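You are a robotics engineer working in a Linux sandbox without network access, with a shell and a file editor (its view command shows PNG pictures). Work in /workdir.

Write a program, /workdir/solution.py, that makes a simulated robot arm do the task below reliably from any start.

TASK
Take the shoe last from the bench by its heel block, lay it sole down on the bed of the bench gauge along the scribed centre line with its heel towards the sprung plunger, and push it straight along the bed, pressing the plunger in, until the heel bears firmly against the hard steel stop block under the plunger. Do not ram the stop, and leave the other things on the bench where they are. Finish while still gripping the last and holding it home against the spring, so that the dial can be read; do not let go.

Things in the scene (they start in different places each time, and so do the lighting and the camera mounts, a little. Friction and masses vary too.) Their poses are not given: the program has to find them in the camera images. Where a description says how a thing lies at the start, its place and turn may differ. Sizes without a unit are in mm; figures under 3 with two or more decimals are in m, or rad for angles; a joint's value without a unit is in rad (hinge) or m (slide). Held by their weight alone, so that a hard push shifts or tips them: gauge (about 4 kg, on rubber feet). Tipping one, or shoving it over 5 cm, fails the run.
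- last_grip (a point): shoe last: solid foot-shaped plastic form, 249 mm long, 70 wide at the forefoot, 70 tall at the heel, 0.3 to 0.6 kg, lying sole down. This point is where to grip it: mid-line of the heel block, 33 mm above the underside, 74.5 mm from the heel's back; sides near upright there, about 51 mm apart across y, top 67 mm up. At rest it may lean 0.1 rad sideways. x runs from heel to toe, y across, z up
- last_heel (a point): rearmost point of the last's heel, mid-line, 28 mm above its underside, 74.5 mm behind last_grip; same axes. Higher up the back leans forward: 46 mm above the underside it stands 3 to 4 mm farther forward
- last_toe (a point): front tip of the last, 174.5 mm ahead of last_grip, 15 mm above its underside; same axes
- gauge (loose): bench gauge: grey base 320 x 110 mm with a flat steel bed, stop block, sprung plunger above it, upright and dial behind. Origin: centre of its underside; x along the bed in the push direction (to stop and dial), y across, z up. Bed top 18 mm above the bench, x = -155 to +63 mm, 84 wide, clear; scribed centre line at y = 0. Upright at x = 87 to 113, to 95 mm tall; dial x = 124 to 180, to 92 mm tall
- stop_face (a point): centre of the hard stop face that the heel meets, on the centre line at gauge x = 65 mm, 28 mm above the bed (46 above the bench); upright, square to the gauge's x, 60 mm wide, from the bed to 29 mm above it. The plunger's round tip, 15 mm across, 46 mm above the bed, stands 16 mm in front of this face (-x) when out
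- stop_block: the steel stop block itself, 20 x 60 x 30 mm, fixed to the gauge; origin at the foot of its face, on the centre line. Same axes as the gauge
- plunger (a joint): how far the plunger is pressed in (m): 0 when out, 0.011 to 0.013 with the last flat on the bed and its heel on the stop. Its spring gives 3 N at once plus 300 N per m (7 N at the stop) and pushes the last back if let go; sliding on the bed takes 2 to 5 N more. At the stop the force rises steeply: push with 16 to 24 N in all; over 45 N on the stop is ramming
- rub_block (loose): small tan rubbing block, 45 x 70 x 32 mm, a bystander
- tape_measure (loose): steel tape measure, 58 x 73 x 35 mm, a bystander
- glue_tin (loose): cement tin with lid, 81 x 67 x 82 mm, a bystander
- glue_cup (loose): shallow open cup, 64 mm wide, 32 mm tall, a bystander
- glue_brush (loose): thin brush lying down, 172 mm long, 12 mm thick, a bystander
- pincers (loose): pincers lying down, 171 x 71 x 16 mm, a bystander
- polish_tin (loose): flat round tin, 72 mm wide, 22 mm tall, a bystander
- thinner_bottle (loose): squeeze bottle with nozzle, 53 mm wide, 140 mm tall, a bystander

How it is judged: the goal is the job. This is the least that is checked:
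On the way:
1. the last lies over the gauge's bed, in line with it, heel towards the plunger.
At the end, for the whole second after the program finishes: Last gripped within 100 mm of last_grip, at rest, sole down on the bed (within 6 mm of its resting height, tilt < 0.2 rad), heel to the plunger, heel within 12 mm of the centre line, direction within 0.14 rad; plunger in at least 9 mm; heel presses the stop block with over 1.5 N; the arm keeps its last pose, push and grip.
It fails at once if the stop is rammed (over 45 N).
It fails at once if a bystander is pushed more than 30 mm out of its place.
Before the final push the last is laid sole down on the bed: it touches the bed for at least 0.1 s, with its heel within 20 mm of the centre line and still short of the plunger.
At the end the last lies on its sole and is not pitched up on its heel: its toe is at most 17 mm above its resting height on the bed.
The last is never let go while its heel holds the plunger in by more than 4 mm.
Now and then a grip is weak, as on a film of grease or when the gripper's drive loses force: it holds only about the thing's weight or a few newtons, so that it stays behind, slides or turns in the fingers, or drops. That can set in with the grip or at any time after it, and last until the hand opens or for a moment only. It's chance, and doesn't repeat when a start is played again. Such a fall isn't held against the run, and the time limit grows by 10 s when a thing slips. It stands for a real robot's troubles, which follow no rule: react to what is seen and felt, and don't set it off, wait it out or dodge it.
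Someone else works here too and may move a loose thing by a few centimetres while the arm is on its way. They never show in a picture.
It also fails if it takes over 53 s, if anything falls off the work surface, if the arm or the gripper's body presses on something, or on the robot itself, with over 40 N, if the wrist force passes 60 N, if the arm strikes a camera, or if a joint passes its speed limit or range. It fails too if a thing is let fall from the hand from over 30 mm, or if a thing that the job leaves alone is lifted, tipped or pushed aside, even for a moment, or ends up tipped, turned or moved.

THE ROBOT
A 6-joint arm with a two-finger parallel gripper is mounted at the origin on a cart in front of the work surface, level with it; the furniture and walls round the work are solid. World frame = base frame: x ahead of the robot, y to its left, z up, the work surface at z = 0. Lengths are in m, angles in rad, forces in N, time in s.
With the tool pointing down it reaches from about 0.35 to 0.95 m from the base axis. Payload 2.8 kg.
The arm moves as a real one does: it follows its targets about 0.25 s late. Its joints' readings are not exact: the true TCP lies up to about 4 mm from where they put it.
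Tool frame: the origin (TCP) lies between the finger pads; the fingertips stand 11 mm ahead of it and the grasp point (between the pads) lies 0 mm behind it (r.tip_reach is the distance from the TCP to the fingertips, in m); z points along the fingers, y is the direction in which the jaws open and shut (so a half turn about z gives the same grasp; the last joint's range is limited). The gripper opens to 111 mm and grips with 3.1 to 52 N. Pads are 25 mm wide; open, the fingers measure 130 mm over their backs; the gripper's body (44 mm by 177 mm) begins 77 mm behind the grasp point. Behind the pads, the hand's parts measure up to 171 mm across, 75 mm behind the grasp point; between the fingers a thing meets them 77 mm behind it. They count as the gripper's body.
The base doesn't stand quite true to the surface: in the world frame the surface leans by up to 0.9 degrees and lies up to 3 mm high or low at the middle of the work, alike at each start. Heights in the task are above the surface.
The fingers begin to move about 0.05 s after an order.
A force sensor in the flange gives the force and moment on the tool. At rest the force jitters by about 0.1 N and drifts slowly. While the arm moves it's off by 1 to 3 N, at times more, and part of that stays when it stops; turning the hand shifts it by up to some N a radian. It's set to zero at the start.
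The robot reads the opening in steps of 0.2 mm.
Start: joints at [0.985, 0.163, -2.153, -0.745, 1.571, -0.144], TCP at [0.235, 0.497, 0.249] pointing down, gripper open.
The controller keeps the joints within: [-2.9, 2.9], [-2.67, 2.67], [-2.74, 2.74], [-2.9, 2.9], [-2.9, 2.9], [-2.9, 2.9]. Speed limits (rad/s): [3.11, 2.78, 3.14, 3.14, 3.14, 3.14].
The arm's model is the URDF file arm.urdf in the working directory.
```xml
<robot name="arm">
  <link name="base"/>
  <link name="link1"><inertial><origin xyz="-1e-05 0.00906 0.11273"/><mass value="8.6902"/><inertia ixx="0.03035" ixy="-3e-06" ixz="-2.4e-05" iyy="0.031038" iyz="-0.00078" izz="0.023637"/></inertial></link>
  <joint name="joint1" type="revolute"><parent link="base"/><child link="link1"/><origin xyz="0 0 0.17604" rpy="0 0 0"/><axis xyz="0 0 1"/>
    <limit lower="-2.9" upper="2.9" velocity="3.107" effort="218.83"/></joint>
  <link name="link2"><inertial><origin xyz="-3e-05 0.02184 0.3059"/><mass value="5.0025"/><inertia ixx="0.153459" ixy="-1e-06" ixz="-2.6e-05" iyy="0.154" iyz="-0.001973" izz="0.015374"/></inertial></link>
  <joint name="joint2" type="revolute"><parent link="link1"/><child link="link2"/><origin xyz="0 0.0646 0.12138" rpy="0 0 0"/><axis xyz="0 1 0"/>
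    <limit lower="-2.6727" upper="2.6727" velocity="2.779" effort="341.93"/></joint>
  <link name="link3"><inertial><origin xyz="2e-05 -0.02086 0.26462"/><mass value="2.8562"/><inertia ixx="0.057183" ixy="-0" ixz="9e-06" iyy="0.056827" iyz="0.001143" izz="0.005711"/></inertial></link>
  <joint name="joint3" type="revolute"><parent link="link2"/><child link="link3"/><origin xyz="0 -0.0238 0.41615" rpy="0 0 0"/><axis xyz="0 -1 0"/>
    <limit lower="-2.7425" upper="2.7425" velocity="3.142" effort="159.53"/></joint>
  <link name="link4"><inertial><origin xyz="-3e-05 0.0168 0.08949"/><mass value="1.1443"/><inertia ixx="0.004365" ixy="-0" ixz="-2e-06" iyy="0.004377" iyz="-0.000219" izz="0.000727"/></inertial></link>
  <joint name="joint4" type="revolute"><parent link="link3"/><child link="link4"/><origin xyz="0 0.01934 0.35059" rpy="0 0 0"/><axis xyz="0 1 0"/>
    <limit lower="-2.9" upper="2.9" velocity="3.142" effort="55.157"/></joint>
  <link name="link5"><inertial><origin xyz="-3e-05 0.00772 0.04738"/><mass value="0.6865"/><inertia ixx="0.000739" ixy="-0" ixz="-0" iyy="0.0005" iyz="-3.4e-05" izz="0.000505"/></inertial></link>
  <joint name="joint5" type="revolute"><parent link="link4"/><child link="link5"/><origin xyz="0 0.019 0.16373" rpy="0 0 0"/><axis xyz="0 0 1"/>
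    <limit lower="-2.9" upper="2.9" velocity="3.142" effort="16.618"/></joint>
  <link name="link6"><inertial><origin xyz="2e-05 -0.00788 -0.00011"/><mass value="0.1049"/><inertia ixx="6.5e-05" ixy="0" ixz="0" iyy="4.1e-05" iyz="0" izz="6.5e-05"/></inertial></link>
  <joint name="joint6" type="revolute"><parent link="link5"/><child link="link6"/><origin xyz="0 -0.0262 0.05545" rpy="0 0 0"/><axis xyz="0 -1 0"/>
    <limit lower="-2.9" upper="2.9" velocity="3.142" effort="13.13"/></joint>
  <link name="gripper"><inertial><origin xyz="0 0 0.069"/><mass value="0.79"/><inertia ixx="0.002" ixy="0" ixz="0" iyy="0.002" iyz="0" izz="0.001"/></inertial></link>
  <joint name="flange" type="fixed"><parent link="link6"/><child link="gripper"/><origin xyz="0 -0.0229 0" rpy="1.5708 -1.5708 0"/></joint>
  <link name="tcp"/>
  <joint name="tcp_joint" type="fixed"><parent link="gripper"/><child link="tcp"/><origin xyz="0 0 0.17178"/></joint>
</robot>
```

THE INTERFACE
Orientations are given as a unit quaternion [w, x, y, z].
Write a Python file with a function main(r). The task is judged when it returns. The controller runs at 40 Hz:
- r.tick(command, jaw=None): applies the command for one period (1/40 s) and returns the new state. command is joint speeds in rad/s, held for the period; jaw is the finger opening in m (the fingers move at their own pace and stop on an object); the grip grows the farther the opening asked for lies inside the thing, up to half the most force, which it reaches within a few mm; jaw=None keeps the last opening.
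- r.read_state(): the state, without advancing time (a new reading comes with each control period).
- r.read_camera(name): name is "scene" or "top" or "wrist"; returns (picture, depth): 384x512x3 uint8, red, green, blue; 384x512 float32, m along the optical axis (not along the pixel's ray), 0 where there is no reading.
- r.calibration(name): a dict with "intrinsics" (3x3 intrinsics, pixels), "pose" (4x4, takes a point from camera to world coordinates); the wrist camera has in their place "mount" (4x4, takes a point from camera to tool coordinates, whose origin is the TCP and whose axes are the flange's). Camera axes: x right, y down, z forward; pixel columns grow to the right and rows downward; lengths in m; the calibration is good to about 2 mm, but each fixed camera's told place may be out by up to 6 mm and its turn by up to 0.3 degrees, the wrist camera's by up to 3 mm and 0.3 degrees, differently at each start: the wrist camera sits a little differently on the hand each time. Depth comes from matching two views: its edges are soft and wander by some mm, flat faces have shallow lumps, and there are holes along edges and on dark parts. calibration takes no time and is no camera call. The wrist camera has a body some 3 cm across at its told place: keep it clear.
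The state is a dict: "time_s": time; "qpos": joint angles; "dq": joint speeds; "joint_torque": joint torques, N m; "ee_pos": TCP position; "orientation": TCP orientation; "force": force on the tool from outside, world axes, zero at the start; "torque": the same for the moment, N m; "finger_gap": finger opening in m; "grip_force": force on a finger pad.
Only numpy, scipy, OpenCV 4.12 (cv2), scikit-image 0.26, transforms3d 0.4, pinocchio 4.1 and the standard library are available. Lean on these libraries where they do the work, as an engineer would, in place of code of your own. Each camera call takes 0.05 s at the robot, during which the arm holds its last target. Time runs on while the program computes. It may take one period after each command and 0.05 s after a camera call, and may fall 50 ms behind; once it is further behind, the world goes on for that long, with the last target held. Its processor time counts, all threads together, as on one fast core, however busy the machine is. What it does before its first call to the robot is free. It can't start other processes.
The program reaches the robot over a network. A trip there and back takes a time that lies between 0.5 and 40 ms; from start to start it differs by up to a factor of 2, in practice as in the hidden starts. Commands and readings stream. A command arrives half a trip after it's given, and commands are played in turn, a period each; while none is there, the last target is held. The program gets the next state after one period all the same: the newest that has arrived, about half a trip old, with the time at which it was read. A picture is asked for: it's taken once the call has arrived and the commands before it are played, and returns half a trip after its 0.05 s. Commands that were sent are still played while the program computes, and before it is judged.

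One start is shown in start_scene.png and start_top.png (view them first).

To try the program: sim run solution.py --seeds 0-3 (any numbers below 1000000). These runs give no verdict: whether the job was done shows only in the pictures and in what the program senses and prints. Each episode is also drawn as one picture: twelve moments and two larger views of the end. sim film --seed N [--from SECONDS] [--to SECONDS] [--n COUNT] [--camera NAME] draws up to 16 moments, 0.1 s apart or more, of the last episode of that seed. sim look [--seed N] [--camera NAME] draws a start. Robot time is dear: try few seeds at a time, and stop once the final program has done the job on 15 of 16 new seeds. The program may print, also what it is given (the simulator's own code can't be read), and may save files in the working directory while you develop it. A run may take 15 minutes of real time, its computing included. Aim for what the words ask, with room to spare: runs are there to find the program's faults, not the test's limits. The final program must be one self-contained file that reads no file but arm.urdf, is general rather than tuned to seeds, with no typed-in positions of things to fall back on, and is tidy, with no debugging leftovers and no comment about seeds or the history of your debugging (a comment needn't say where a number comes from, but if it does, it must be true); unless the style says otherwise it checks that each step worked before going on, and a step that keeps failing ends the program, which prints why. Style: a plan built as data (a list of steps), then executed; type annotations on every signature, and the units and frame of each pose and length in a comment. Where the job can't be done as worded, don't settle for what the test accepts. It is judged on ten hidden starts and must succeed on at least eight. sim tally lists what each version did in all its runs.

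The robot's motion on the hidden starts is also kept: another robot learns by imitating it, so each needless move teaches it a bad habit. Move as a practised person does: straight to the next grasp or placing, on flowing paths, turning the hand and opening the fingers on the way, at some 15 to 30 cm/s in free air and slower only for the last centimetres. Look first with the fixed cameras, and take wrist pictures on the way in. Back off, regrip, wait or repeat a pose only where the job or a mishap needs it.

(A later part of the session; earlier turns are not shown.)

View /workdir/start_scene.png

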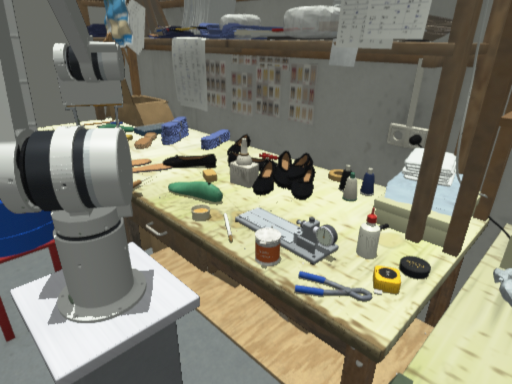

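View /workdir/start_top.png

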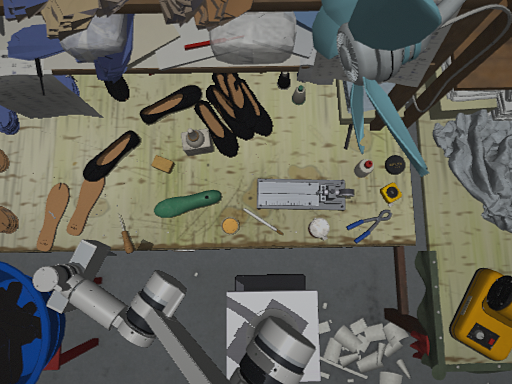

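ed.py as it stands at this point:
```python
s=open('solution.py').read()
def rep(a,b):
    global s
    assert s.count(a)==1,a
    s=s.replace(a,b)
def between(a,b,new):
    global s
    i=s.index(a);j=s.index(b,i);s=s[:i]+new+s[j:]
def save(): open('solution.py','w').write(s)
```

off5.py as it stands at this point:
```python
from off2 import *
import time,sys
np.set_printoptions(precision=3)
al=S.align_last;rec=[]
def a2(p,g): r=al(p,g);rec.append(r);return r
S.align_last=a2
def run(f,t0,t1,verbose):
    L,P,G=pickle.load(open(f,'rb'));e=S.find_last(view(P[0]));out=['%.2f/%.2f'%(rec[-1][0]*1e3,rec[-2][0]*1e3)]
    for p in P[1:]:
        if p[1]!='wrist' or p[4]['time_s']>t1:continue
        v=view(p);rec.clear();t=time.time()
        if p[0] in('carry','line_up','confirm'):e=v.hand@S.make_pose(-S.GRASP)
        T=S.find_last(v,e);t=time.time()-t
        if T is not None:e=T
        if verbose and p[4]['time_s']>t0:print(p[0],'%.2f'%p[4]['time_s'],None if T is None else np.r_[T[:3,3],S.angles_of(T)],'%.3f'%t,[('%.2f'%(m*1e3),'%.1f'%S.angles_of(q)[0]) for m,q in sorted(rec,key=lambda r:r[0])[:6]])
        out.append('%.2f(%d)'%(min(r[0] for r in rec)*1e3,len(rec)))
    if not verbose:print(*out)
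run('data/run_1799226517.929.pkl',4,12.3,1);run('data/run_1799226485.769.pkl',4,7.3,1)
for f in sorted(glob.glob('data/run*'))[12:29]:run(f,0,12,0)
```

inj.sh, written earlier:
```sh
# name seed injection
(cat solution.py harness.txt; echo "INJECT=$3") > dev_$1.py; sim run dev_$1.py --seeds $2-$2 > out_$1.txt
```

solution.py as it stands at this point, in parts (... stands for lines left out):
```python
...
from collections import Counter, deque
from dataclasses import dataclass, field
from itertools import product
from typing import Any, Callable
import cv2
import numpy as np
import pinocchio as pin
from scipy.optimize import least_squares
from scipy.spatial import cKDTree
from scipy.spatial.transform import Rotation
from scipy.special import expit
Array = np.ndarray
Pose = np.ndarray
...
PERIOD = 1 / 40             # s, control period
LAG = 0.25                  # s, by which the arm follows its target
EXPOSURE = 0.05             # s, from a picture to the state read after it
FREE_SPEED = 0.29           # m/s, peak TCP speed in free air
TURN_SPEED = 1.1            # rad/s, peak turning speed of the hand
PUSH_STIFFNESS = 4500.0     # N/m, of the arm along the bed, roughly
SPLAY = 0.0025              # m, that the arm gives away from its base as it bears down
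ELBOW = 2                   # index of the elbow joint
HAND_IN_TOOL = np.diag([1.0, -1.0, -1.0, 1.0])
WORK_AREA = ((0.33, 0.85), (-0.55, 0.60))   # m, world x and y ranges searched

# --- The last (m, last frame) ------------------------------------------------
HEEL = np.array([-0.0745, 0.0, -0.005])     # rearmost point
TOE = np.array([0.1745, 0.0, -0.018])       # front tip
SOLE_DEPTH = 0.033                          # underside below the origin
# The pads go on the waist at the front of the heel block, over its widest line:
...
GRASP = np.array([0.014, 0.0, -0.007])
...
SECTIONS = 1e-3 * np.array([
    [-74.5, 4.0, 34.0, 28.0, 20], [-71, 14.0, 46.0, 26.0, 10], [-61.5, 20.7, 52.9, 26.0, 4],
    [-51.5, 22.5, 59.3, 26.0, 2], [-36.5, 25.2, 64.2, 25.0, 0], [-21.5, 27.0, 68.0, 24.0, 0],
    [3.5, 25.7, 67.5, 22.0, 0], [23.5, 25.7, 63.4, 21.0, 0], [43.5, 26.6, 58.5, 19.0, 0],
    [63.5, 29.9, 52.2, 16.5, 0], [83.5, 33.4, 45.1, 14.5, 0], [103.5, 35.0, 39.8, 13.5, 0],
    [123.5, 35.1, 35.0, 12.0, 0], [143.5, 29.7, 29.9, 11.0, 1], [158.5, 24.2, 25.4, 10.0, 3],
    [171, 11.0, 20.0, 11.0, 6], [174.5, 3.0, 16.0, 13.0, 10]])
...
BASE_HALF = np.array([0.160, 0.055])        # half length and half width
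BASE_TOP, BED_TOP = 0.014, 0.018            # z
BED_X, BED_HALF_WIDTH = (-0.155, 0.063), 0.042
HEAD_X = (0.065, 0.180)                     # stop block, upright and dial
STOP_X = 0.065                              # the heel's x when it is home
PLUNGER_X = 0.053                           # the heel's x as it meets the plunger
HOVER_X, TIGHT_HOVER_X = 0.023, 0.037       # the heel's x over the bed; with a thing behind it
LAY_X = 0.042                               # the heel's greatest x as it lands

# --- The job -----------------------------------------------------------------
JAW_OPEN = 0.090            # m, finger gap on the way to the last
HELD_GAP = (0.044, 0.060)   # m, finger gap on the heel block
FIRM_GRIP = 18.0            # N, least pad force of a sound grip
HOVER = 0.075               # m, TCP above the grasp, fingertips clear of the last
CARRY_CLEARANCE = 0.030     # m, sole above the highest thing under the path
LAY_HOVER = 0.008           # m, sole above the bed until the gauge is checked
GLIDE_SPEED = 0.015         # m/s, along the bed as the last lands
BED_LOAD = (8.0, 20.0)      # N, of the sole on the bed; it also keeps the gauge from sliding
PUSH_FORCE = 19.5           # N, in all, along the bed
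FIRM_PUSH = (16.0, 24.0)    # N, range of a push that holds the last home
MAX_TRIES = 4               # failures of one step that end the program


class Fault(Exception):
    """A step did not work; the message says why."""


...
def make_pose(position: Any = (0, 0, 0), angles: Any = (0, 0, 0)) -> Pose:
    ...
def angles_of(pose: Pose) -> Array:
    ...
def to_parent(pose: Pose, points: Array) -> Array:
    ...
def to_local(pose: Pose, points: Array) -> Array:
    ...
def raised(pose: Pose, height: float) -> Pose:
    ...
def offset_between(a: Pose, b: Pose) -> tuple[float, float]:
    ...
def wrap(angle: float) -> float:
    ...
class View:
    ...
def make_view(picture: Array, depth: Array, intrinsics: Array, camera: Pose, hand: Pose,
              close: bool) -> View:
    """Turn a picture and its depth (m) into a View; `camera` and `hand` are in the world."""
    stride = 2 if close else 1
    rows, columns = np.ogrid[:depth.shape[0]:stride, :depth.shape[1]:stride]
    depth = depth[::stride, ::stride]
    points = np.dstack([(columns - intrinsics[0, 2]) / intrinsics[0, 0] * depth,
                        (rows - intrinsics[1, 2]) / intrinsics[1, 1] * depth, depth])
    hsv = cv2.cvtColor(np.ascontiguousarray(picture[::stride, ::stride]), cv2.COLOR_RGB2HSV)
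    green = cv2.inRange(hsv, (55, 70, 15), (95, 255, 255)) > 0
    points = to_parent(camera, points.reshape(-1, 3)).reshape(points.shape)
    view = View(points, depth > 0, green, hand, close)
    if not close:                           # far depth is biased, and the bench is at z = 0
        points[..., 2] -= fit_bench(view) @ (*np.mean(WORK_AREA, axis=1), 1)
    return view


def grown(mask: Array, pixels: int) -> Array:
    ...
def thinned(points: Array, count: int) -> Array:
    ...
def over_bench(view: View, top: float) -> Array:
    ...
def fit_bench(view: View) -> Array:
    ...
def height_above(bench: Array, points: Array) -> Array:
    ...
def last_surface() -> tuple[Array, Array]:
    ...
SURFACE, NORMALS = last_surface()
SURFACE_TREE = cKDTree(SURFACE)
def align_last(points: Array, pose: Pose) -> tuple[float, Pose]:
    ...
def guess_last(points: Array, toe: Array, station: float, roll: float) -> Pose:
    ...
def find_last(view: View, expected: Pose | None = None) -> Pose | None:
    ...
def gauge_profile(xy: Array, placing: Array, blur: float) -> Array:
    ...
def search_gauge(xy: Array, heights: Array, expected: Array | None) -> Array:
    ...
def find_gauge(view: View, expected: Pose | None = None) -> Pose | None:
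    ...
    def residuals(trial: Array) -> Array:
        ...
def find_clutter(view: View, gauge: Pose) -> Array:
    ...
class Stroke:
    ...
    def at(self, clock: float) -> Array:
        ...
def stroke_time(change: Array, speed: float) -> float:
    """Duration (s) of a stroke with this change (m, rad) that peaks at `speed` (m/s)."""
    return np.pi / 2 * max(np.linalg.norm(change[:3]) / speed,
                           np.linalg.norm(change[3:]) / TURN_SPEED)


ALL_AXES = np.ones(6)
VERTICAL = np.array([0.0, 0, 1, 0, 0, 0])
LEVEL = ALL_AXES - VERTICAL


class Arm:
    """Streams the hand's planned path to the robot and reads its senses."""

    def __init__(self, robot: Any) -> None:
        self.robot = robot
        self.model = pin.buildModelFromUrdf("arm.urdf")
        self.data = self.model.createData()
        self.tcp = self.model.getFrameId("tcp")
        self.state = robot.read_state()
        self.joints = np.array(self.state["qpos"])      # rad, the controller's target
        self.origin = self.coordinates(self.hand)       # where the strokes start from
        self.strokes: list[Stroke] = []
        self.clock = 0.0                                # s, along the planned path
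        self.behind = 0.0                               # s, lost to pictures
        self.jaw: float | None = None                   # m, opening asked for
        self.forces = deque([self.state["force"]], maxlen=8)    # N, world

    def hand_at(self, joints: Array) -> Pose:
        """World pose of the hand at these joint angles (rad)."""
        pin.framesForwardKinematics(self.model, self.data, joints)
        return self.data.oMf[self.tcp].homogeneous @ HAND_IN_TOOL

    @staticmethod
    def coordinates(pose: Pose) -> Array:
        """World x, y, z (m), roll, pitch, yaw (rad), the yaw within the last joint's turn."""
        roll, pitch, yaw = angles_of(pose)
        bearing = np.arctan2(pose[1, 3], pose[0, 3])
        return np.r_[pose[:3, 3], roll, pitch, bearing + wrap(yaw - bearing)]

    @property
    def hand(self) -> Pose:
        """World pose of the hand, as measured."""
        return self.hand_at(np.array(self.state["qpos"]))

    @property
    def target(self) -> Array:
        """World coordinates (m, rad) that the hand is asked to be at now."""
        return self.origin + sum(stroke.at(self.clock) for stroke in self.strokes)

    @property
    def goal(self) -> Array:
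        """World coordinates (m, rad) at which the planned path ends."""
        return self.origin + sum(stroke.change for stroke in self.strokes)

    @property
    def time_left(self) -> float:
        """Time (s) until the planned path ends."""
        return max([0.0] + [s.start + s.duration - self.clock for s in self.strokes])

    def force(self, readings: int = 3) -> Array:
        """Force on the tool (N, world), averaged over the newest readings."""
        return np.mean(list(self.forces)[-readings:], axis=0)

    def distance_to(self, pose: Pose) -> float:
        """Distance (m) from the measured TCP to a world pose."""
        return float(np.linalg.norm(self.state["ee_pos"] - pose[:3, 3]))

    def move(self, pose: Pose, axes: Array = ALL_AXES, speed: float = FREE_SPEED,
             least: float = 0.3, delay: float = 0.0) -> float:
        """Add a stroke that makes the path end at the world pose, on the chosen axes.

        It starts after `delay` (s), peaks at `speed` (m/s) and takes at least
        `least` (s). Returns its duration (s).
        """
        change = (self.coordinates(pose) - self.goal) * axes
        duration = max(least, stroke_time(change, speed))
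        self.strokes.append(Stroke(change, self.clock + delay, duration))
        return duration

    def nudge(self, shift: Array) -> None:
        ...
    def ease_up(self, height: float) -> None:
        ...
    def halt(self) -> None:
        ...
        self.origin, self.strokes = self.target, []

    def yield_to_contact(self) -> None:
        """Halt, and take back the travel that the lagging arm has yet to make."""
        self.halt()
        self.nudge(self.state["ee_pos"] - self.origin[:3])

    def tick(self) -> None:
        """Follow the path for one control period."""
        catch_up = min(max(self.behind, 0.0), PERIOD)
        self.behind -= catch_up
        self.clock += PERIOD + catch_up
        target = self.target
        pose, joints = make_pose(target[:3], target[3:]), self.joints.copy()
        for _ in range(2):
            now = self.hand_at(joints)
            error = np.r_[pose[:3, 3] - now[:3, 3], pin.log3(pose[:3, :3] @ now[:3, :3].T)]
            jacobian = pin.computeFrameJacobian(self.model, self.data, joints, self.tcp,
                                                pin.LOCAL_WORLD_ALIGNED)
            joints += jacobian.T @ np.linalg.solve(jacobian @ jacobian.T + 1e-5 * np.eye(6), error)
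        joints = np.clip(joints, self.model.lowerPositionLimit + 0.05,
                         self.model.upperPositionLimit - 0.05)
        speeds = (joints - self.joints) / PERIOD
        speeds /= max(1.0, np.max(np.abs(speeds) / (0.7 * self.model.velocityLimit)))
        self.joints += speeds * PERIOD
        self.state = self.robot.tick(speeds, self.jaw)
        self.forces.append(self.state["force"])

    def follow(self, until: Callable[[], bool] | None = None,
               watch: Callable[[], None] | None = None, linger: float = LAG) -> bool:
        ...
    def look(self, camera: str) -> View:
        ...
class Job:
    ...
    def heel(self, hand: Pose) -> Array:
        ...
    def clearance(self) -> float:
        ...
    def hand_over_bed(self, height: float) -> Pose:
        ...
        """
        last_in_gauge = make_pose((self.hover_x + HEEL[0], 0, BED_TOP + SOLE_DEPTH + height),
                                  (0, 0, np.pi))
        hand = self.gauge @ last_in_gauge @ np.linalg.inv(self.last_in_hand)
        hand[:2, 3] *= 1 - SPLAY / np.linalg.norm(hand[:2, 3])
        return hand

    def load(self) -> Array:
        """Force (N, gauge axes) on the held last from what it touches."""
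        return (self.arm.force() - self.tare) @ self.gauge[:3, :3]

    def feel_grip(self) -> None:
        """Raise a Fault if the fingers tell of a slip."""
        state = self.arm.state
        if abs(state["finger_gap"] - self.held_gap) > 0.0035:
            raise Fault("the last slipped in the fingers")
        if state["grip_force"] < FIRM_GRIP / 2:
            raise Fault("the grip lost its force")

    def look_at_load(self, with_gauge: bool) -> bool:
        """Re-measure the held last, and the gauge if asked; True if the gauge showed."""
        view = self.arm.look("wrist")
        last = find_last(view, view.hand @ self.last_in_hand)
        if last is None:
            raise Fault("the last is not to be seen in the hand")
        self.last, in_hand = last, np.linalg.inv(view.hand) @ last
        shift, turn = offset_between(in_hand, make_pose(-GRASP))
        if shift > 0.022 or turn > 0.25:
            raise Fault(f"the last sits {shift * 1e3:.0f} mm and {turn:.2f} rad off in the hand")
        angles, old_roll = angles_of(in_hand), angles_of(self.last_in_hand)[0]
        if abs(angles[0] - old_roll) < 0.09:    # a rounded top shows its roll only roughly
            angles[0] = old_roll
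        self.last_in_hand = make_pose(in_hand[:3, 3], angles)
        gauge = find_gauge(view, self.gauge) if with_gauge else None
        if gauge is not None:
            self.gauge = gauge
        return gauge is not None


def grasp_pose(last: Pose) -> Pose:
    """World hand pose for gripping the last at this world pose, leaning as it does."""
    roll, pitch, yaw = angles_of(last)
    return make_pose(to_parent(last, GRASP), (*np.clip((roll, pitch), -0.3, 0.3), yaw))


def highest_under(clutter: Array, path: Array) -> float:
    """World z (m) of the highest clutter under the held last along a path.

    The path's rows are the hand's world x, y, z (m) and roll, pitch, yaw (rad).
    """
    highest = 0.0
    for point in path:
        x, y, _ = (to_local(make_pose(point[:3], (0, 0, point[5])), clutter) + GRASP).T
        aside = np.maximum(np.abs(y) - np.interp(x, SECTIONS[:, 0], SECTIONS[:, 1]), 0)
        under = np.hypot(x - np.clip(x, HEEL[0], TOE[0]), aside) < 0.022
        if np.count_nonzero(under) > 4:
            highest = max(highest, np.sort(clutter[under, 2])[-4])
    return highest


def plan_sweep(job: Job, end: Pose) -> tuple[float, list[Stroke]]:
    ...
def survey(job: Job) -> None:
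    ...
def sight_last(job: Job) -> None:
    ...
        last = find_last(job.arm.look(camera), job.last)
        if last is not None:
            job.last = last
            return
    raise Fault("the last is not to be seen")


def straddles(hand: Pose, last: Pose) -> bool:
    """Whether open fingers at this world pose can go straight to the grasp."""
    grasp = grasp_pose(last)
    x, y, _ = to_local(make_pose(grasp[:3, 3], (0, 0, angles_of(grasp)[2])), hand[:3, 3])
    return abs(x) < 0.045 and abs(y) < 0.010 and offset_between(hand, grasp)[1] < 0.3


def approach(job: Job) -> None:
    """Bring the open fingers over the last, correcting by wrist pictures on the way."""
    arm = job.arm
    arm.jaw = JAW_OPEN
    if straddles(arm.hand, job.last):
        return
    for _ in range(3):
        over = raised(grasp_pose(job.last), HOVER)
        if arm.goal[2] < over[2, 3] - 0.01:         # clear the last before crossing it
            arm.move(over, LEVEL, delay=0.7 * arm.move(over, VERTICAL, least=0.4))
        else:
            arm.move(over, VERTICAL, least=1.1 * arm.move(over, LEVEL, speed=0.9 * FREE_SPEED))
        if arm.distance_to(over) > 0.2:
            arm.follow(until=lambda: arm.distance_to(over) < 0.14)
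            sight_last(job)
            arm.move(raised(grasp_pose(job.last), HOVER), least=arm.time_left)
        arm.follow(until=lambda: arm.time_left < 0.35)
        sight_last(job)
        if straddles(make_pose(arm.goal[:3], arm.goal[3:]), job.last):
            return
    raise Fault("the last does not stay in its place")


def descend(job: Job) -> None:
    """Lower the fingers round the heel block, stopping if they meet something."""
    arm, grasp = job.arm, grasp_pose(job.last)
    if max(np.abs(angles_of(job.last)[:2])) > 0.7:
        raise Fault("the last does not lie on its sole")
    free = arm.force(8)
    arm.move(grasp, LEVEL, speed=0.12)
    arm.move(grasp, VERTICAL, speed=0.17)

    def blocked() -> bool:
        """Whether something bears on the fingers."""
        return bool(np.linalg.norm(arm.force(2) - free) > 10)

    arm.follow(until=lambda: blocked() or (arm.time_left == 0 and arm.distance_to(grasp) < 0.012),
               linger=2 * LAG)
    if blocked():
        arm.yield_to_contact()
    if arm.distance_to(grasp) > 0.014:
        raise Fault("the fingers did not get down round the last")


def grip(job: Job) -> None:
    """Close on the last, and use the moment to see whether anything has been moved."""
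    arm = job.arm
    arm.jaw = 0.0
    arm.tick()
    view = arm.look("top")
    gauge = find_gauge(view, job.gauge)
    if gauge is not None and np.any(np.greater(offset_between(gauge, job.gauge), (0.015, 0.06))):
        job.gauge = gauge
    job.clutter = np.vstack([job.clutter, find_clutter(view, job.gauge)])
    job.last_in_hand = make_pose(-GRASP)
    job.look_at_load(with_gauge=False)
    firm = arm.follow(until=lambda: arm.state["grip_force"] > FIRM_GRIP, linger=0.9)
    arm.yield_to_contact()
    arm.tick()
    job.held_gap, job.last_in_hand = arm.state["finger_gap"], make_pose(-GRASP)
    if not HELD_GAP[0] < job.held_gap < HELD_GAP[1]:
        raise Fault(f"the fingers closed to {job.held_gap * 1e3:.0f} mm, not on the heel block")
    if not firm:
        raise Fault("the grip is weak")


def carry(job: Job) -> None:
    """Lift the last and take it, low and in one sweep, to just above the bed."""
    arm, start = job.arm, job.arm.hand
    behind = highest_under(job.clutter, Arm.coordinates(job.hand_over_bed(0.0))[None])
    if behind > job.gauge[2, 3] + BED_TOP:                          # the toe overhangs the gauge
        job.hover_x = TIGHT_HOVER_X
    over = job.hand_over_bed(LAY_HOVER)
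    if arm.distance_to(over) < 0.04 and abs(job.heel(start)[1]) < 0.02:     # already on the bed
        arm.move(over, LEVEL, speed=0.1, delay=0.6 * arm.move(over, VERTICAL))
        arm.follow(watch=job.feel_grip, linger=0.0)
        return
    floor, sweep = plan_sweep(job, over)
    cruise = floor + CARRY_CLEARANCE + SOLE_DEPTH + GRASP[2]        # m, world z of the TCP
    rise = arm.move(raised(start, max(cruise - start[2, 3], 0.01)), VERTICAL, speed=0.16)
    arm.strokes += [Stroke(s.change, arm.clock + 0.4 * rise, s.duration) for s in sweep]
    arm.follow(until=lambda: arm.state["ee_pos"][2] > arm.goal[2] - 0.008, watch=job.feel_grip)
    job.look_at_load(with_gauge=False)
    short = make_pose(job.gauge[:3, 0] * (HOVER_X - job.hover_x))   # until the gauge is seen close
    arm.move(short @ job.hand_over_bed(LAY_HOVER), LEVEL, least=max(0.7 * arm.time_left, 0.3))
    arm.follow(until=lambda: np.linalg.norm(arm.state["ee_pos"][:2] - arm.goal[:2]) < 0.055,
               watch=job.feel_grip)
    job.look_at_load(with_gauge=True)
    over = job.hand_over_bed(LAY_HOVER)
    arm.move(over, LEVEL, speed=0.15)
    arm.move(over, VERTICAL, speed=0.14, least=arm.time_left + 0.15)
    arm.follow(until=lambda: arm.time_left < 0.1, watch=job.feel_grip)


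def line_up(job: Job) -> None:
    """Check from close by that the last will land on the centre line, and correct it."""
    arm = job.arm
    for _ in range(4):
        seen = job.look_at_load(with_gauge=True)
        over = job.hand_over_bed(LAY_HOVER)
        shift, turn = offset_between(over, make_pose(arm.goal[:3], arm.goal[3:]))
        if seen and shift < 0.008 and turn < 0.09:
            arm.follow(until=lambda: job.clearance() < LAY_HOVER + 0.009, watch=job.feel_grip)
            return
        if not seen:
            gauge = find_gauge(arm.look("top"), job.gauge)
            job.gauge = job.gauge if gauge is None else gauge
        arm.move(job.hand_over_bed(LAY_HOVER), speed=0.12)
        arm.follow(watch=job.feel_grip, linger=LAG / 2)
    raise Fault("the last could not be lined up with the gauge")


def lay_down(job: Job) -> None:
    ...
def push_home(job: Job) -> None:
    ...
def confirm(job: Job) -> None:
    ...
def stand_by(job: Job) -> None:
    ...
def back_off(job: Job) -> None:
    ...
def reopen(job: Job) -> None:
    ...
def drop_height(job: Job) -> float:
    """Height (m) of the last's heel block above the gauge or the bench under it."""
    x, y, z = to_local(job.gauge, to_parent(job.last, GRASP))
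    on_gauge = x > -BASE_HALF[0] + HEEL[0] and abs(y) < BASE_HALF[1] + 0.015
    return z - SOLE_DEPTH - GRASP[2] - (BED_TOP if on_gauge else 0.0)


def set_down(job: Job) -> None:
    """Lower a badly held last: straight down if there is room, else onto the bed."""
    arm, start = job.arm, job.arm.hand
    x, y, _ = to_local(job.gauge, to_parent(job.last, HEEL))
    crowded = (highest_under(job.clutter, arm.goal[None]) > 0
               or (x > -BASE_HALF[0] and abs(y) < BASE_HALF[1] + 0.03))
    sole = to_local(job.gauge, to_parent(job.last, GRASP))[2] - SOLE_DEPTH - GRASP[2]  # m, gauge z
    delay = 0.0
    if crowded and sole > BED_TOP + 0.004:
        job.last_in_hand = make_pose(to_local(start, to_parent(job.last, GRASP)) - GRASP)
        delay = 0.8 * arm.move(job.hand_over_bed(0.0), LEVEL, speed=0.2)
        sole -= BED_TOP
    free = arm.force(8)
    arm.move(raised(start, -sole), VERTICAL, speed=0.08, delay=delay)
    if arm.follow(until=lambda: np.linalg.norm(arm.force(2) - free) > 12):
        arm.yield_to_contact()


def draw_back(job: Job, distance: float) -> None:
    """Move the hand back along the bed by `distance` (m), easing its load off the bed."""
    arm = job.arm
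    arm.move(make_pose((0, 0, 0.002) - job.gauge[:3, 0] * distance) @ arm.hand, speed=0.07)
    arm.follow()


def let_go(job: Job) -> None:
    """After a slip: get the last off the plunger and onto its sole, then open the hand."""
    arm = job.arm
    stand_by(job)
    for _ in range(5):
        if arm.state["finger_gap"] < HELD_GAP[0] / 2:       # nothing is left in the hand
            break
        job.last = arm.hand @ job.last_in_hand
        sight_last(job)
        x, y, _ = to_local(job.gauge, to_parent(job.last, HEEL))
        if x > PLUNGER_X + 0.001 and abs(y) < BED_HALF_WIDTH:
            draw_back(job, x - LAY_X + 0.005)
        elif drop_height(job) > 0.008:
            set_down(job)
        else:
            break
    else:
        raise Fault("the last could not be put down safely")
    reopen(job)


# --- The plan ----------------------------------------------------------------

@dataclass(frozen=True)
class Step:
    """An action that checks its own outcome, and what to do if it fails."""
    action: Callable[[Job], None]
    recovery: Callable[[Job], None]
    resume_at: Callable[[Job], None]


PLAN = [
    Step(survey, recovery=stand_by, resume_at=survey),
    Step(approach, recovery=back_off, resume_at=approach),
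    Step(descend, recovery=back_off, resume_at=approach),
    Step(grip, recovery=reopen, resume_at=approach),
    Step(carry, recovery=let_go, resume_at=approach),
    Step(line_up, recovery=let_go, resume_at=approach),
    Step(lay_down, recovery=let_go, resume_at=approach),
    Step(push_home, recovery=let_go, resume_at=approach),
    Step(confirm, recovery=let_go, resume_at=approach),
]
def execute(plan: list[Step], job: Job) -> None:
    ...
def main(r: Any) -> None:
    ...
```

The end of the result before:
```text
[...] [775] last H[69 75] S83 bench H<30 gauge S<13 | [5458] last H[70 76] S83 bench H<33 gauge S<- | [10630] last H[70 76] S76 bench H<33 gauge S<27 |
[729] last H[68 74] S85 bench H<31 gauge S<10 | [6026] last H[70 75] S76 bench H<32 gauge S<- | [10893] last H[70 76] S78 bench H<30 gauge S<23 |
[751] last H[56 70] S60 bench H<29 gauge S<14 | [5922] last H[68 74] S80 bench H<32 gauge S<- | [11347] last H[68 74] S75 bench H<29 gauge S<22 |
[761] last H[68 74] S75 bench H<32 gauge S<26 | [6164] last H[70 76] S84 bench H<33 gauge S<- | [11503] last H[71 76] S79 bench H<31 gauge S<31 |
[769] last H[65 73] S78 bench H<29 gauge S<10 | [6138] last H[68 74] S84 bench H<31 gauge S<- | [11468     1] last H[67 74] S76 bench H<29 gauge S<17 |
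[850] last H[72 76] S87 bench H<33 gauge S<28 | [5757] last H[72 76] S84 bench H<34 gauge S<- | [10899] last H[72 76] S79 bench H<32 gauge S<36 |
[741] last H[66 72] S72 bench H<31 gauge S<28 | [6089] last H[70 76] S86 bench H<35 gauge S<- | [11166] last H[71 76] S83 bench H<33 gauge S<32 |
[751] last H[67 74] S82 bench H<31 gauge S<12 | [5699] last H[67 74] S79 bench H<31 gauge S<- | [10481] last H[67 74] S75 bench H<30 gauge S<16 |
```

```bash
cd /workdir; python - <<'E'
from ed import *
import ed
rep("(55, 70, 15), (95, 255, 255)","(46, 42, 15), (92, 255, 255)")
rep("HELD_GAP = (0.044, 0.060)   # m, finger gap on the heel block","HELD_GAP = (0.044, 0.072)   # m, finger gap on the heel block, whichever way it is rolled")
rep("CARRY_CLEARANCE = 0.030","CARRY_CLEARANCE = 0.026")
rep("WORK_AREA =","""FINGERTIPS = np.array(list(product((-0.0125, 0.0125), (-0.055, -0.026, 0.026, 0.055), (-0.011,))))
# m, hand frame: corners of the fingertips, opened and closed on the last
WORK_AREA =""")
rep("""FINGERTIPS = np.array(list(product((-0.0125, 0.0125), (-0.055, -0.026, 0.026, 0.055), (-0.011,))))
# m, hand frame: corners of the fingertips, opened and closed on the last
""","""# m, hand frame: corners of the fingertips, opened and closed on the last
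FINGERTIPS = np.array(list(product((-0.0125, 0.0125), (-0.055, -0.026, 0.026, 0.055), (-0.011,))))
""")
between("def grasp_pose","def highest_under","")
ed.s=ed.s.replace("grasp_pose(job.last)","job.grasp_pose()")
rep('''    def load(self)''','''    def clear_of_gauge(self, hand: Pose) -> Pose:
        """The world hand pose, raised if its fingertips would touch the gauge."""
        tips = to_local(self.gauge, to_parent(hand, FINGERTIPS))
        above = (np.abs(tips[:, :2]) < BASE_HALF + 0.005).all(axis=1)
        return raised(hand, np.max(BED_TOP + 0.003 - tips[above, 2], initial=0.0))

    def grasp_pose(self) -> Pose:
        """World hand pose for gripping the loose last, leaning with it as far as there is room."""
        roll, pitch, yaw = angles_of(self.last)
        point = to_parent(self.last, GRASP * (1, 1, max(np.cos(roll), 0.0)))
        return self.clear_of_gauge(make_pose(point, (*np.clip((roll, pitch), -0.2, 0.2), yaw)))

    def straddles(self, hand: Pose) -> bool:
        """Whether open fingers at this world pose can go straight to the grasp."""
        grasp = self.grasp_pose()
        x, y, _ = to_local(make_pose(grasp[:3, 3], (0, 0, angles_of(grasp)[2])), hand[:3, 3])
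        return abs(x) < 0.045 and abs(y) < 0.010 and offset_between(hand, grasp)[1] < 0.3

    def load(self)''')
between("def straddles(hand","def approach","")
rep("if straddles(arm.hand, job.last):","if job.straddles(arm.hand):")
rep("if straddles(make_pose(arm.goal[:3], arm.goal[3:]), job.last):","if job.straddles(arm.goal_pose):")
rep("offset_between(over, make_pose(arm.goal[:3], arm.goal[3:]))","offset_between(over, arm.goal_pose)")
rep('''    @property
    def time_left''','''    @property
    def goal_pose(self) -> Pose:
        """World pose of the hand at the end of the planned path."""
        return make_pose(self.goal[:3], self.goal[3:])

    @property
    def time_left''')
rep('''    def tick(self)''','''    def feel_clear(self) -> None:
        """Stop and raise a Fault if a move through free air meets something."""
        if np.linalg.norm(self.force(2)) > 25:
            self.yield_to_contact()
            raise Fault("the hand met something on its way")

    def tick(self)''')
rep('''    def look_at_load''','''    def feel_carry(self) -> None:
        """Raise a Fault if the carried last slips or meets something."""
        self.arm.feel_clear()
        self.feel_grip()

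    def look_at_load''')
ed.s=ed.s.replace("watch=job.feel_grip","watch=job.feel_carry")
rep("arm.distance_to(over) < 0.14)","arm.distance_to(over) < 0.14, watch=arm.feel_clear)")
rep("arm.time_left < 0.35)","arm.time_left < 0.35, watch=arm.feel_clear)")
rep('''    if max(np.abs(angles_of(job.last)[:2])) > 0.7:
        raise Fault("the last does not lie on its sole")
''','')
rep('''    job.last_in_hand = make_pose(-GRASP)
    job.look_at_load(with_gauge=False)
    firm''','''    sight_last(job)
    if arm.distance_to(job.grasp_pose()) > 0.016:
        raise Fault("the last is no longer between the fingers")
    firm''')
rep('''def carry(job''','''def check_upright(job: Job) -> None:
    """Check that the last was gripped sole down, which it may not be after a fall."""
    roll = angles_of(np.linalg.inv(job.arm.hand) @ job.last)[0]
    if abs(roll) > 0.18:
        raise Fault(f"the last lies rolled over, {roll:+.1f} rad in the hand")


def carry(job''')
between("def set_down","def draw_back",'''def lower_to(arm: Arm, hand: Pose) -> None:
    """Sink to the height of the world hand pose, slowly at the end, or until something bears."""
    arm.follow(until=lambda: arm.time_left < 0.15, watch=arm.feel_clear)
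    free = arm.force(8)
    brisk = raised(hand, np.clip(arm.goal[2] - hand[2, 3], 0.0, 0.012))
    arm.move(hand, VERTICAL, speed=0.025, delay=0.8 * arm.move(brisk, VERTICAL, speed=0.09))
    if arm.follow(until=lambda: np.linalg.norm(arm.force(2) - free) > 10):
        arm.yield_to_contact()


def set_down(job: Job) -> None:
    """Lower a badly held last: straight down if there is room, else onto the bed."""
    arm, start = job.arm, job.arm.hand
    x, y, _ = to_local(job.gauge, to_parent(job.last, HEEL))
    crowded = (highest_under(job.clutter, arm.goal[None]) > 0
               or (x > -BASE_HALF[0] and abs(y) < BASE_HALF[1] + 0.03))
    sole = to_local(job.gauge, to_parent(job.last, GRASP))[2] - SOLE_DEPTH - GRASP[2]  # m, gauge z
    if crowded and sole > BED_TOP + 0.004:
        job.last_in_hand = make_pose(to_local(start, to_parent(job.last, GRASP)) - GRASP)
        arm.move(job.hand_over_bed(0.0), LEVEL, speed=0.2)
        sole -= BED_TOP
    lower_to(arm, raised(start, -sole))


def turn_up(job: Job) -> None:
    """Put a rolled-over last on the bed, turned far enough to settle on its sole."""
    arm, start = job.arm, job.arm.hand
    in_hand = np.linalg.inv(start) @ job.last
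    roll = angles_of(in_hand)[0]
    lean = roll - np.clip(roll, -MAX_HAND_ROLL, MAX_HAND_ROLL)      # rad, left for it to roll
    depth = -to_parent(make_pose(angles=(lean, 0, 0)), SURFACE)[:, 2].min()     # m
    last_in_gauge = make_pose((TIGHT_HOVER_X + HEEL[0], 0.012 * np.sin(lean), BED_TOP + depth),
                              (lean, 0, np.pi))
    place = job.clear_of_gauge(job.gauge @ last_in_gauge @ np.linalg.inv(in_hand))
    floor, sweep = plan_sweep(job, place)
    above = raised(place, floor - job.gauge[2, 3] - BED_TOP + CARRY_CLEARANCE)
    arm.add(sweep, delay=0.8 * arm.move(above, VERTICAL, speed=0.12))
    lower_to(arm, place)
    arm.jaw = JAW_OPEN
    arm.follow(linger=0.5)
    back_off(job)
    reopen(job)


''')
rep("MAX_TRIES =","MAX_HAND_ROLL = 0.55        # rad, sideways lean that keeps the hand clear of the bench\nMAX_TRIES =")
rep("    arm.strokes += [Stroke(s.change, arm.clock + 0.4 * rise, s.duration) for s in sweep]\n","    arm.add(sweep, delay=0.4 * rise)\n")
rep('''    def move(self''','''    def add(self, strokes: list[Stroke], delay: float) -> None:
        """Lay the strokes over the planned path, to start after `delay` (s)."""
        self.strokes += [Stroke(s.change, self.clock + delay + s.start, s.duration)
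                         for s in strokes]

    def move(self''')
rep("self.strokes.append(Stroke(change, self.clock + delay, duration))","self.add([Stroke(change, 0.0, duration)], delay)")
rep("    Step(carry,","    Step(check_upright, recovery=turn_up, resume_at=approach),\n    Step(carry,")
save()
E
OMP_NUM_THREADS=1 python off5.py | tail -24
bash inj.sh b 23 "drop('carry',1.65,.25)" & bash inj.sh d 25 "drop('carry',1.35,.25)" & bash inj.sh a 22 "drop('carry',1.55,.25)" & wait; cat out_[abd].txt | grep -vE 'survey|GAUGE'
```

```text
grip 12.28 [ 0.531  0.104  0.027 -2.036 -0.026  1.706] 0.095 [('0.58', '-2.0'), ('0.58', '-2.0'), ('0.58', '-2.0'), ('0.58', '-2.0'), ('0.58', '-2.0'), ('0.97', '1.5')]
let_go 4.96 [0.573 0.038 0.058 0.375 0.155 1.688] 0.004 [('0.43', '0.4'), ('inf', '-0.1')]
let_go 5.42 [0.578 0.036 0.055 0.573 0.105 1.621] 0.003 [('0.46', '0.6')]
let_go 5.59 [0.579 0.037 0.056 0.624 0.132 1.59 ] 0.004 [('0.50', '0.6')]
let_go 5.76 [0.579 0.037 0.056 0.618 0.129 1.589] 0.003 [('0.47', '0.6')]
approach 6.28 [0.579 0.038 0.057 0.607 0.127 1.592] 0.003 [('0.48', '0.6')]
grip 7.18 [0.579 0.038 0.057 0.624 0.131 1.594] 0.003 [('0.42', '0.6')]
2.13/2.65 0.53(1) 0.49(1) 0.43(1) 0.44(1) 0.42(1) 0.45(1) 0.40(1)
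3.36/2.20 0.57(17) 0.49(1) 0.40(1) 0.39(1) 0.42(1) 0.43(2) 0.42(1) 0.43(1)
3.36/2.20 0.55(1) 0.50(1) 0.43(1) 0.45(2) 0.41(1) 0.42(1) 0.43(1) 0.43(1) 0.42(1) 0.41(1) 0.46(1) 0.40(1)
2.13/2.65 0.53(1) 0.49(1) 0.43(1) 0.43(1) 0.40(1) 0.43(1) 0.42(1) 0.41(1) 0.44(1) 0.44(1) 0.41(1)
3.05/2.46 0.55(1) 0.52(1) 0.48(1) 0.42(1) 0.42(1) 0.43(1) 0.45(1) 0.39(2) 0.43(1) 0.42(1) 0.43(1)
2.42/2.36 0.57(17) 0.51(1) 0.43(1) 0.42(1) 0.41(1) 0.43(1) 0.41(1)
2.09/3.03 0.57(17) 0.51(1) 0.41(1) 0.43(1) 0.44(1) 0.42(1) 0.42(1)
2.42/3.19 0.52(1) 0.49(1) 0.41(1) 0.41(1) 0.41(1) 0.43(1) 0.40(1)
2.23/3.56 0.58(17) 0.51(1) 0.42(1) 0.42(1) 0.40(1) 0.43(1) 0.43(1) 0.43(1)
2.50/2.43 0.91(17) 0.84(17) 0.73(17) 0.43(1) 0.41(1) 0.43(1) 0.42(1)
2.33/3.09 0.55(1) 0.46(1) 0.48(1) 0.42(1) 0.43(1) 0.43(1) 0.42(1) 0.41(1)
3.20/2.21 0.54(1) 0.49(1) 0.44(1) 0.42(1) 0.43(1) 0.43(1) 0.45(1)
2.24/2.78 0.55(17) 0.49(1) 0.43(1) 0.43(1) 0.44(1) 0.41(1) 0.40(1)
2.30/2.17 0.55(17) 0.46(1) 0.39(1) 0.42(1) 0.42(1) 0.44(1) 0.42(1)
2.36/1.85 0.61(17) 0.51(1) 0.51(1) 0.49(1) 0.45(1) 0.43(1) 0.43(1) 0.43(1) 0.45(1)
2.07/3.14 0.56(17) 0.49(1) 0.41(1) 0.43(1) 0.41(1) 0.42(1) 0.43(1)
2.26/2.65 0.58(17) 0.51(1) 0.39(1) 0.44(1) 0.43(1) 0.44(1) 0.44(1)
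seed 22: ran (17.54 s, 0.14 s of it while the program computed)
  peaks (forces smoothed over 0.04 s; joint_speed as a share of its limit): {'wrist_N': 28.31, 'joint_speed': 0.45}
  printed:
       1.56 approach last 474.9 311.5 34.0 | -0.140 -0.004 1.999   inhand -90.0 -78.1 -135.4 | -0.134 -0.002 0.295
       1.89 approach last 475.1 310.7 33.3 | -0.123 -0.001 1.995   inhand -44.5 -22.4 -96.3 | -0.114 -0.000 0.074
       2.84 grip last 474.4 311.5 33.5 | -0.132 -0.001 1.995   inhand -14.2 -1.5 4.6 | -0.015 0.002 -0.002
       3.82 carry last 482.7 303.1 73.6 | -0.097 0.010 1.989   inhand -13.3 0.0 5.6 | 0.035 0.010 0.001
       DROP at 4.7167
    4.8 s, carry failed: the grip lost its force
       5.14 let_go last 527.3 47.4 55.8 | -0.214 0.145 1.884   inhand 24.6 6.0 -13.1 | -0.202 0.161 0.095
       5.64 let_go last 546.2 52.3 54.5 | 0.390 0.143 1.923   inhand 32.9 -11.5 -16.3 | 0.401 0.154 0.135
       5.82 let_go last 545.5 52.0 54.8 | 0.358 0.140 1.917   inhand 33.0 -10.6 -16.0 | 0.369 0.151 0.129
       6.27 approach last 546.7 52.9 54.4 | 0.395 0.140 1.920   inhand 32.8 -13.7 -30.8 | 0.400 0.156 0.132
       7.27 grip last 547.3 53.0 54.8 | 0.384 0.139 1.925   inhand -11.2 -2.8 3.6 | 0.184 0.001 0.008
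    7.6 s, check_upright failed: the last lies rolled over, +0.2 rad in the hand
       10.99 turn_up last 551.5 -40.8 51.5 | -0.114 -0.003 1.762   inhand -12.6 29.8 -103.6 | 0.083 -0.004 -0.004
       11.07 turn_up last 552.1 -40.7 51.1 | -0.105 0.001 1.767   inhand -13.4 27.4 -104.0 | 0.086 0.000 0.002
       11.24 turn_up last 551.9 -40.8 51.1 | -0.117 -0.001 1.766   inhand -14.3 25.8 -103.9 | 0.068 0.002 0.001
       12.54 grip last 551.4 -39.7 50.7 | -0.110 -0.001 1.763   inhand -11.2 -1.7 3.7 | 0.000 0.003 0.001
       13.42 line_up last 549.9 -34.3 51.4 | -0.063 0.005 1.767   inhand -11.6 -0.0 5.3 | 0.008 0.009 0.003
       16.19 confirm last 564.6 -62.0 51.4 | 0.012 -0.008 1.796   inhand -13.2 0.1 5.8 | 0.015 0.001 -0.001
    The last is home: push 20.0 N, heel +1.0 mm from the stop and +2.3 mm off the line, skew +0.01, roll +0.01, pitch -0.01 rad
    /workdir/data/run_1799226727.545.pkl []
seed 22 drawn, picture: /workdir/pics/film_46_22.png
1 run
seed 23: ran (21.71 s, 0.14 s of it while the program computed)
  peaks (forces smoothed over 0.04 s; joint_speed as a share of its limit): {'wrist_N': 32.73, 'joint_speed': 0.51}; upsets: ['shoe_last was moved 27 mm at 1.0 s']
  printed:
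       1.55 approach last 468.3 316.4 39.6 | -0.125 0.005 1.245   inhand -28.7 -103.8 -127.2 | -0.123 0.007 0.016
       1.87 approach last 468.2 317.1 38.5 | -0.107 0.003 1.235   inhand -3.8 -40.9 -92.2 | -0.100 0.004 -0.027
       2.81 grip last 468.5 318.6 37.6 | -0.121 0.005 1.243   inhand -8.4 1.8 4.7 | -0.019 -0.003 0.012
       3.83 carry last 476.9 314.1 86.1 | -0.141 0.017 1.272   inhand -12.3 -0.3 4.6 | -0.026 0.020 0.020
       DROP at 4.7833
    4.9 s, carry failed: the grip lost its force
       5.20 let_go last 584.6 74.8 56.5 | -0.028 0.135 1.503   inhand 25.9 16.2 -31.3 | -0.008 0.152 0.013
       5.75 let_go last 597.8 75.7 56.2 | 0.358 0.136 1.630   inhand 37.8 7.1 -29.5 | 0.372 0.153 0.131
       5.92 let_go last 596.1 75.3 56.3 | 0.298 0.134 1.628   inhand 37.2 8.7 -29.3 | 0.312 0.152 0.129
       6.09 let_go last 601.2 75.6 55.8 | 0.455 0.130 1.626   inhand 37.9 3.7 -29.7 | 0.468 0.148 0.127
       6.26 let_go last 598.0 75.6 56.1 | 0.360 0.133 1.629   inhand 37.7 6.9 -29.4 | 0.373 0.152 0.130
       6.43 let_go last 600.6 75.9 55.9 | 0.449 0.134 1.629   inhand 38.3 4.4 -29.7 | 0.463 0.152 0.130
       6.60 let_go last 599.2 76.1 56.0 | 0.412 0.137 1.629   inhand 38.3 5.7 -29.6 | 0.425 0.155 0.130
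       6.78 let_go last 599.5 75.8 56.0 | 0.410 0.134 1.625   inhand 38.1 5.4 -29.6 | 0.423 0.152 0.127
       7.22 approach last 599.7 75.8 55.6 | 0.420 0.133 1.628   inhand 37.9 1.8 -35.9 | 0.421 0.153 0.128
       8.16 grip last 601.0 76.5 56.3 | 0.410 0.132 1.633   inhand -11.3 -3.6 5.2 | 0.206 0.001 0.007
    8.5 s, check_upright failed: the last lies rolled over, +0.2 rad in the hand
       11.98 turn_up last 619.7 -38.9 56.0 | -0.114 0.005 1.549   inhand -12.4 31.9 -103.5 | 0.108 0.007 -0.012
       12.05 turn_up last 618.5 -38.6 55.1 | -0.130 0.003 1.547   inhand -12.5 30.2 -102.6 | 0.085 0.006 -0.014
       12.22 turn_up last 620.3 -38.3 55.4 | -0.106 0.009 1.553   inhand -12.9 24.9 -100.9 | 0.100 0.012 -0.007
       13.49 grip last 620.0 -37.3 54.7 | -0.107 0.007 1.549   inhand -11.5 -1.2 3.4 | -0.008 -0.001 -0.002
    14.2 s, carry failed: the hand met something on its way
       14.56 let_go last 623.9 -37.5 55.0 | -0.022 0.002 1.562   inhand -12.5 0.3 4.8 | -0.003 -0.000 0.001
       15.03 let_go last 621.9 -37.9 55.1 | -0.117 0.004 1.572   inhand -12.9 1.4 6.0 | -0.119 0.004 0.006
       15.20 let_go last 623.4 -37.3 55.4 | -0.073 0.013 1.570   inhand -12.2 0.3 5.3 | -0.074 0.013 0.004
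       15.38 let_go last 620.9 -37.7 54.9 | -0.142 0.003 1.569   inhand -12.6 2.6 4.8 | -0.143 0.003 0.002
       15.54 let_go last 622.3 -38.1 55.3 | -0.101 0.008 1.569   inhand -13.0 1.2 5.2 | -0.102 0.008 0.003
       15.72 let_go last 622.2 -37.7 55.2 | -0.125 0.009 1.575   inhand -12.6 1.3 5.1 | -0.127 0.009 0.009
       16.18 grip last 621.2 -38.6 55.3 | -0.121 0.004 1.567   inhand -13.2 9.4 -2.2 | -0.032 -0.007 -0.007
    16.9 s, carry failed: the hand met something on its way
       17.20 let_go last 627.3 -36.9 55.3 | 0.040 0.005 1.601   inhand -13.3 -0.5 2.6 | 0.086 0.005 0.029
       17.68 let_go last 619.6 -37.6 54.7 | -0.190 -0.006 1.587   inhand -13.9 6.3 3.9 | -0.175 -0.007 0.019
       17.84 let_go last 624.0 -36.6 55.6 | -0.066 0.014 1.590   inhand -13.2 2.9 3.2 | -0.049 0.013 0.022
       18.02 let_go last 625.1 -36.8 55.7 | -0.002 0.018 1.583   inhand -13.5 2.0 3.2 | 0.015 0.016 0.014
       18.18 let_go last 622.7 -37.6 55.4 | -0.095 0.010 1.587   inhand -14.1 4.4 2.9 | -0.077 0.008 0.019
       18.36 let_go last 620.8 -37.4 55.0 | -0.164 0.003 1.592   inhand -13.9 6.3 2.4 | -0.147 0.001 0.023
       18.55 let_go last 623.4 -37.0 55.6 | -0.064 0.014 1.583   inhand -13.6 3.8 2.9 | -0.047 0.013 0.015
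       18.75 let_go last 621.2 -37.2 55.0 | -0.147 0.005 1.587   inhand -13.7 6.0 2.4 | -0.129 0.003 0.018
       19.39 grip last 622.1 -37.6 55.3 | -0.098 0.009 1.584   inhand -17.3 5.2 3.1 | 0.041 0.000 -0.005
    20.1 s, carry failed: the hand met something on its way
    Giving up: carry failed 4 times
    /workdir/data/run_1799226751.277.pkl []
seed 23 drawn, picture: /workdir/pics/film_44_23.png
1 run
seed 25: ran (12.5 s, 0.17 s of it while the program computed)
  peaks (forces smoothed over 0.04 s; joint_speed as a share of its limit): {'wrist_N': 22.63, 'joint_speed': 0.32}
  printed:
       1.74 approach last 458.7 236.7 35.1 | -0.132 -0.002 1.799   inhand -99.0 -76.4 -130.8 | -0.125 0.001 0.231
       2.13 approach last 458.7 235.5 35.1 | -0.105 -0.001 1.788   inhand -43.2 -13.2 -94.9 | -0.078 0.002 0.059
       3.04 grip last 458.1 237.4 34.1 | -0.098 -0.001 1.784   inhand -12.4 -2.8 2.6 | -0.001 0.002 -0.006
       3.98 carry last 467.9 227.9 72.0 | -0.140 0.008 1.780   inhand -13.5 2.4 4.7 | -0.025 0.009 -0.004
       DROP at 4.7083
    4.8 s, carry failed: the grip lost its force
       5.12 let_go last 572.0 31.9 57.7 | 0.192 0.116 1.765   inhand 21.3 5.6 -13.3 | 0.200 0.122 0.102
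       5.64 let_go last 565.9 25.2 52.6 | -0.177 0.006 1.834   inhand 21.0 16.4 -18.1 | -0.172 0.013 0.170
       5.81 let_go last 568.7 26.4 53.8 | -0.065 0.030 1.818   inhand 22.2 13.7 -17.0 | -0.059 0.037 0.155
       5.97 let_go last 567.7 24.9 52.5 | -0.126 -0.001 1.830   inhand 21.0 14.7 -18.2 | -0.121 0.005 0.166
       6.14 let_go last 568.0 25.9 52.9 | -0.079 0.012 1.816   inhand 21.6 14.4 -17.7 | -0.073 0.020 0.152
       6.31 let_go last 568.7 25.8 52.9 | -0.092 0.008 1.828   inhand 21.6 13.9 -17.8 | -0.085 0.016 0.165
       7.14 grip last 568.8 25.5 52.7 | -0.106 0.007 1.826   inhand -7.0 1.8 7.2 | -0.020 -0.001 0.016
       8.08 carry last 581.0 -5.2 70.2 | -0.110 -0.002 1.718   inhand -12.6 2.8 5.8 | -0.091 0.001 0.005
       8.18 carry last 584.0 -14.5 71.5 | -0.103 -0.005 1.692   inhand -13.6 2.8 5.9 | -0.098 -0.000 0.006
       8.57 line_up last 591.4 -25.0 69.1 | -0.011 -0.002 1.640   inhand -12.3 3.0 5.6 | -0.080 -0.000 -0.001
       11.16 confirm last 603.0 -66.7 52.6 | 0.012 -0.006 1.658   inhand -12.8 3.0 5.9 | -0.079 -0.004 -0.002
    The last is home: push 19.6 N, heel -0.1 mm from the stop and +1.9 mm off the line, skew +0.01, roll +0.00, pitch -0.01 rad
    /workdir/data/run_1799226712.028.pkl []
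seed 25 drawn, picture: /workdir/pics/film_45_25.png
1 run
```

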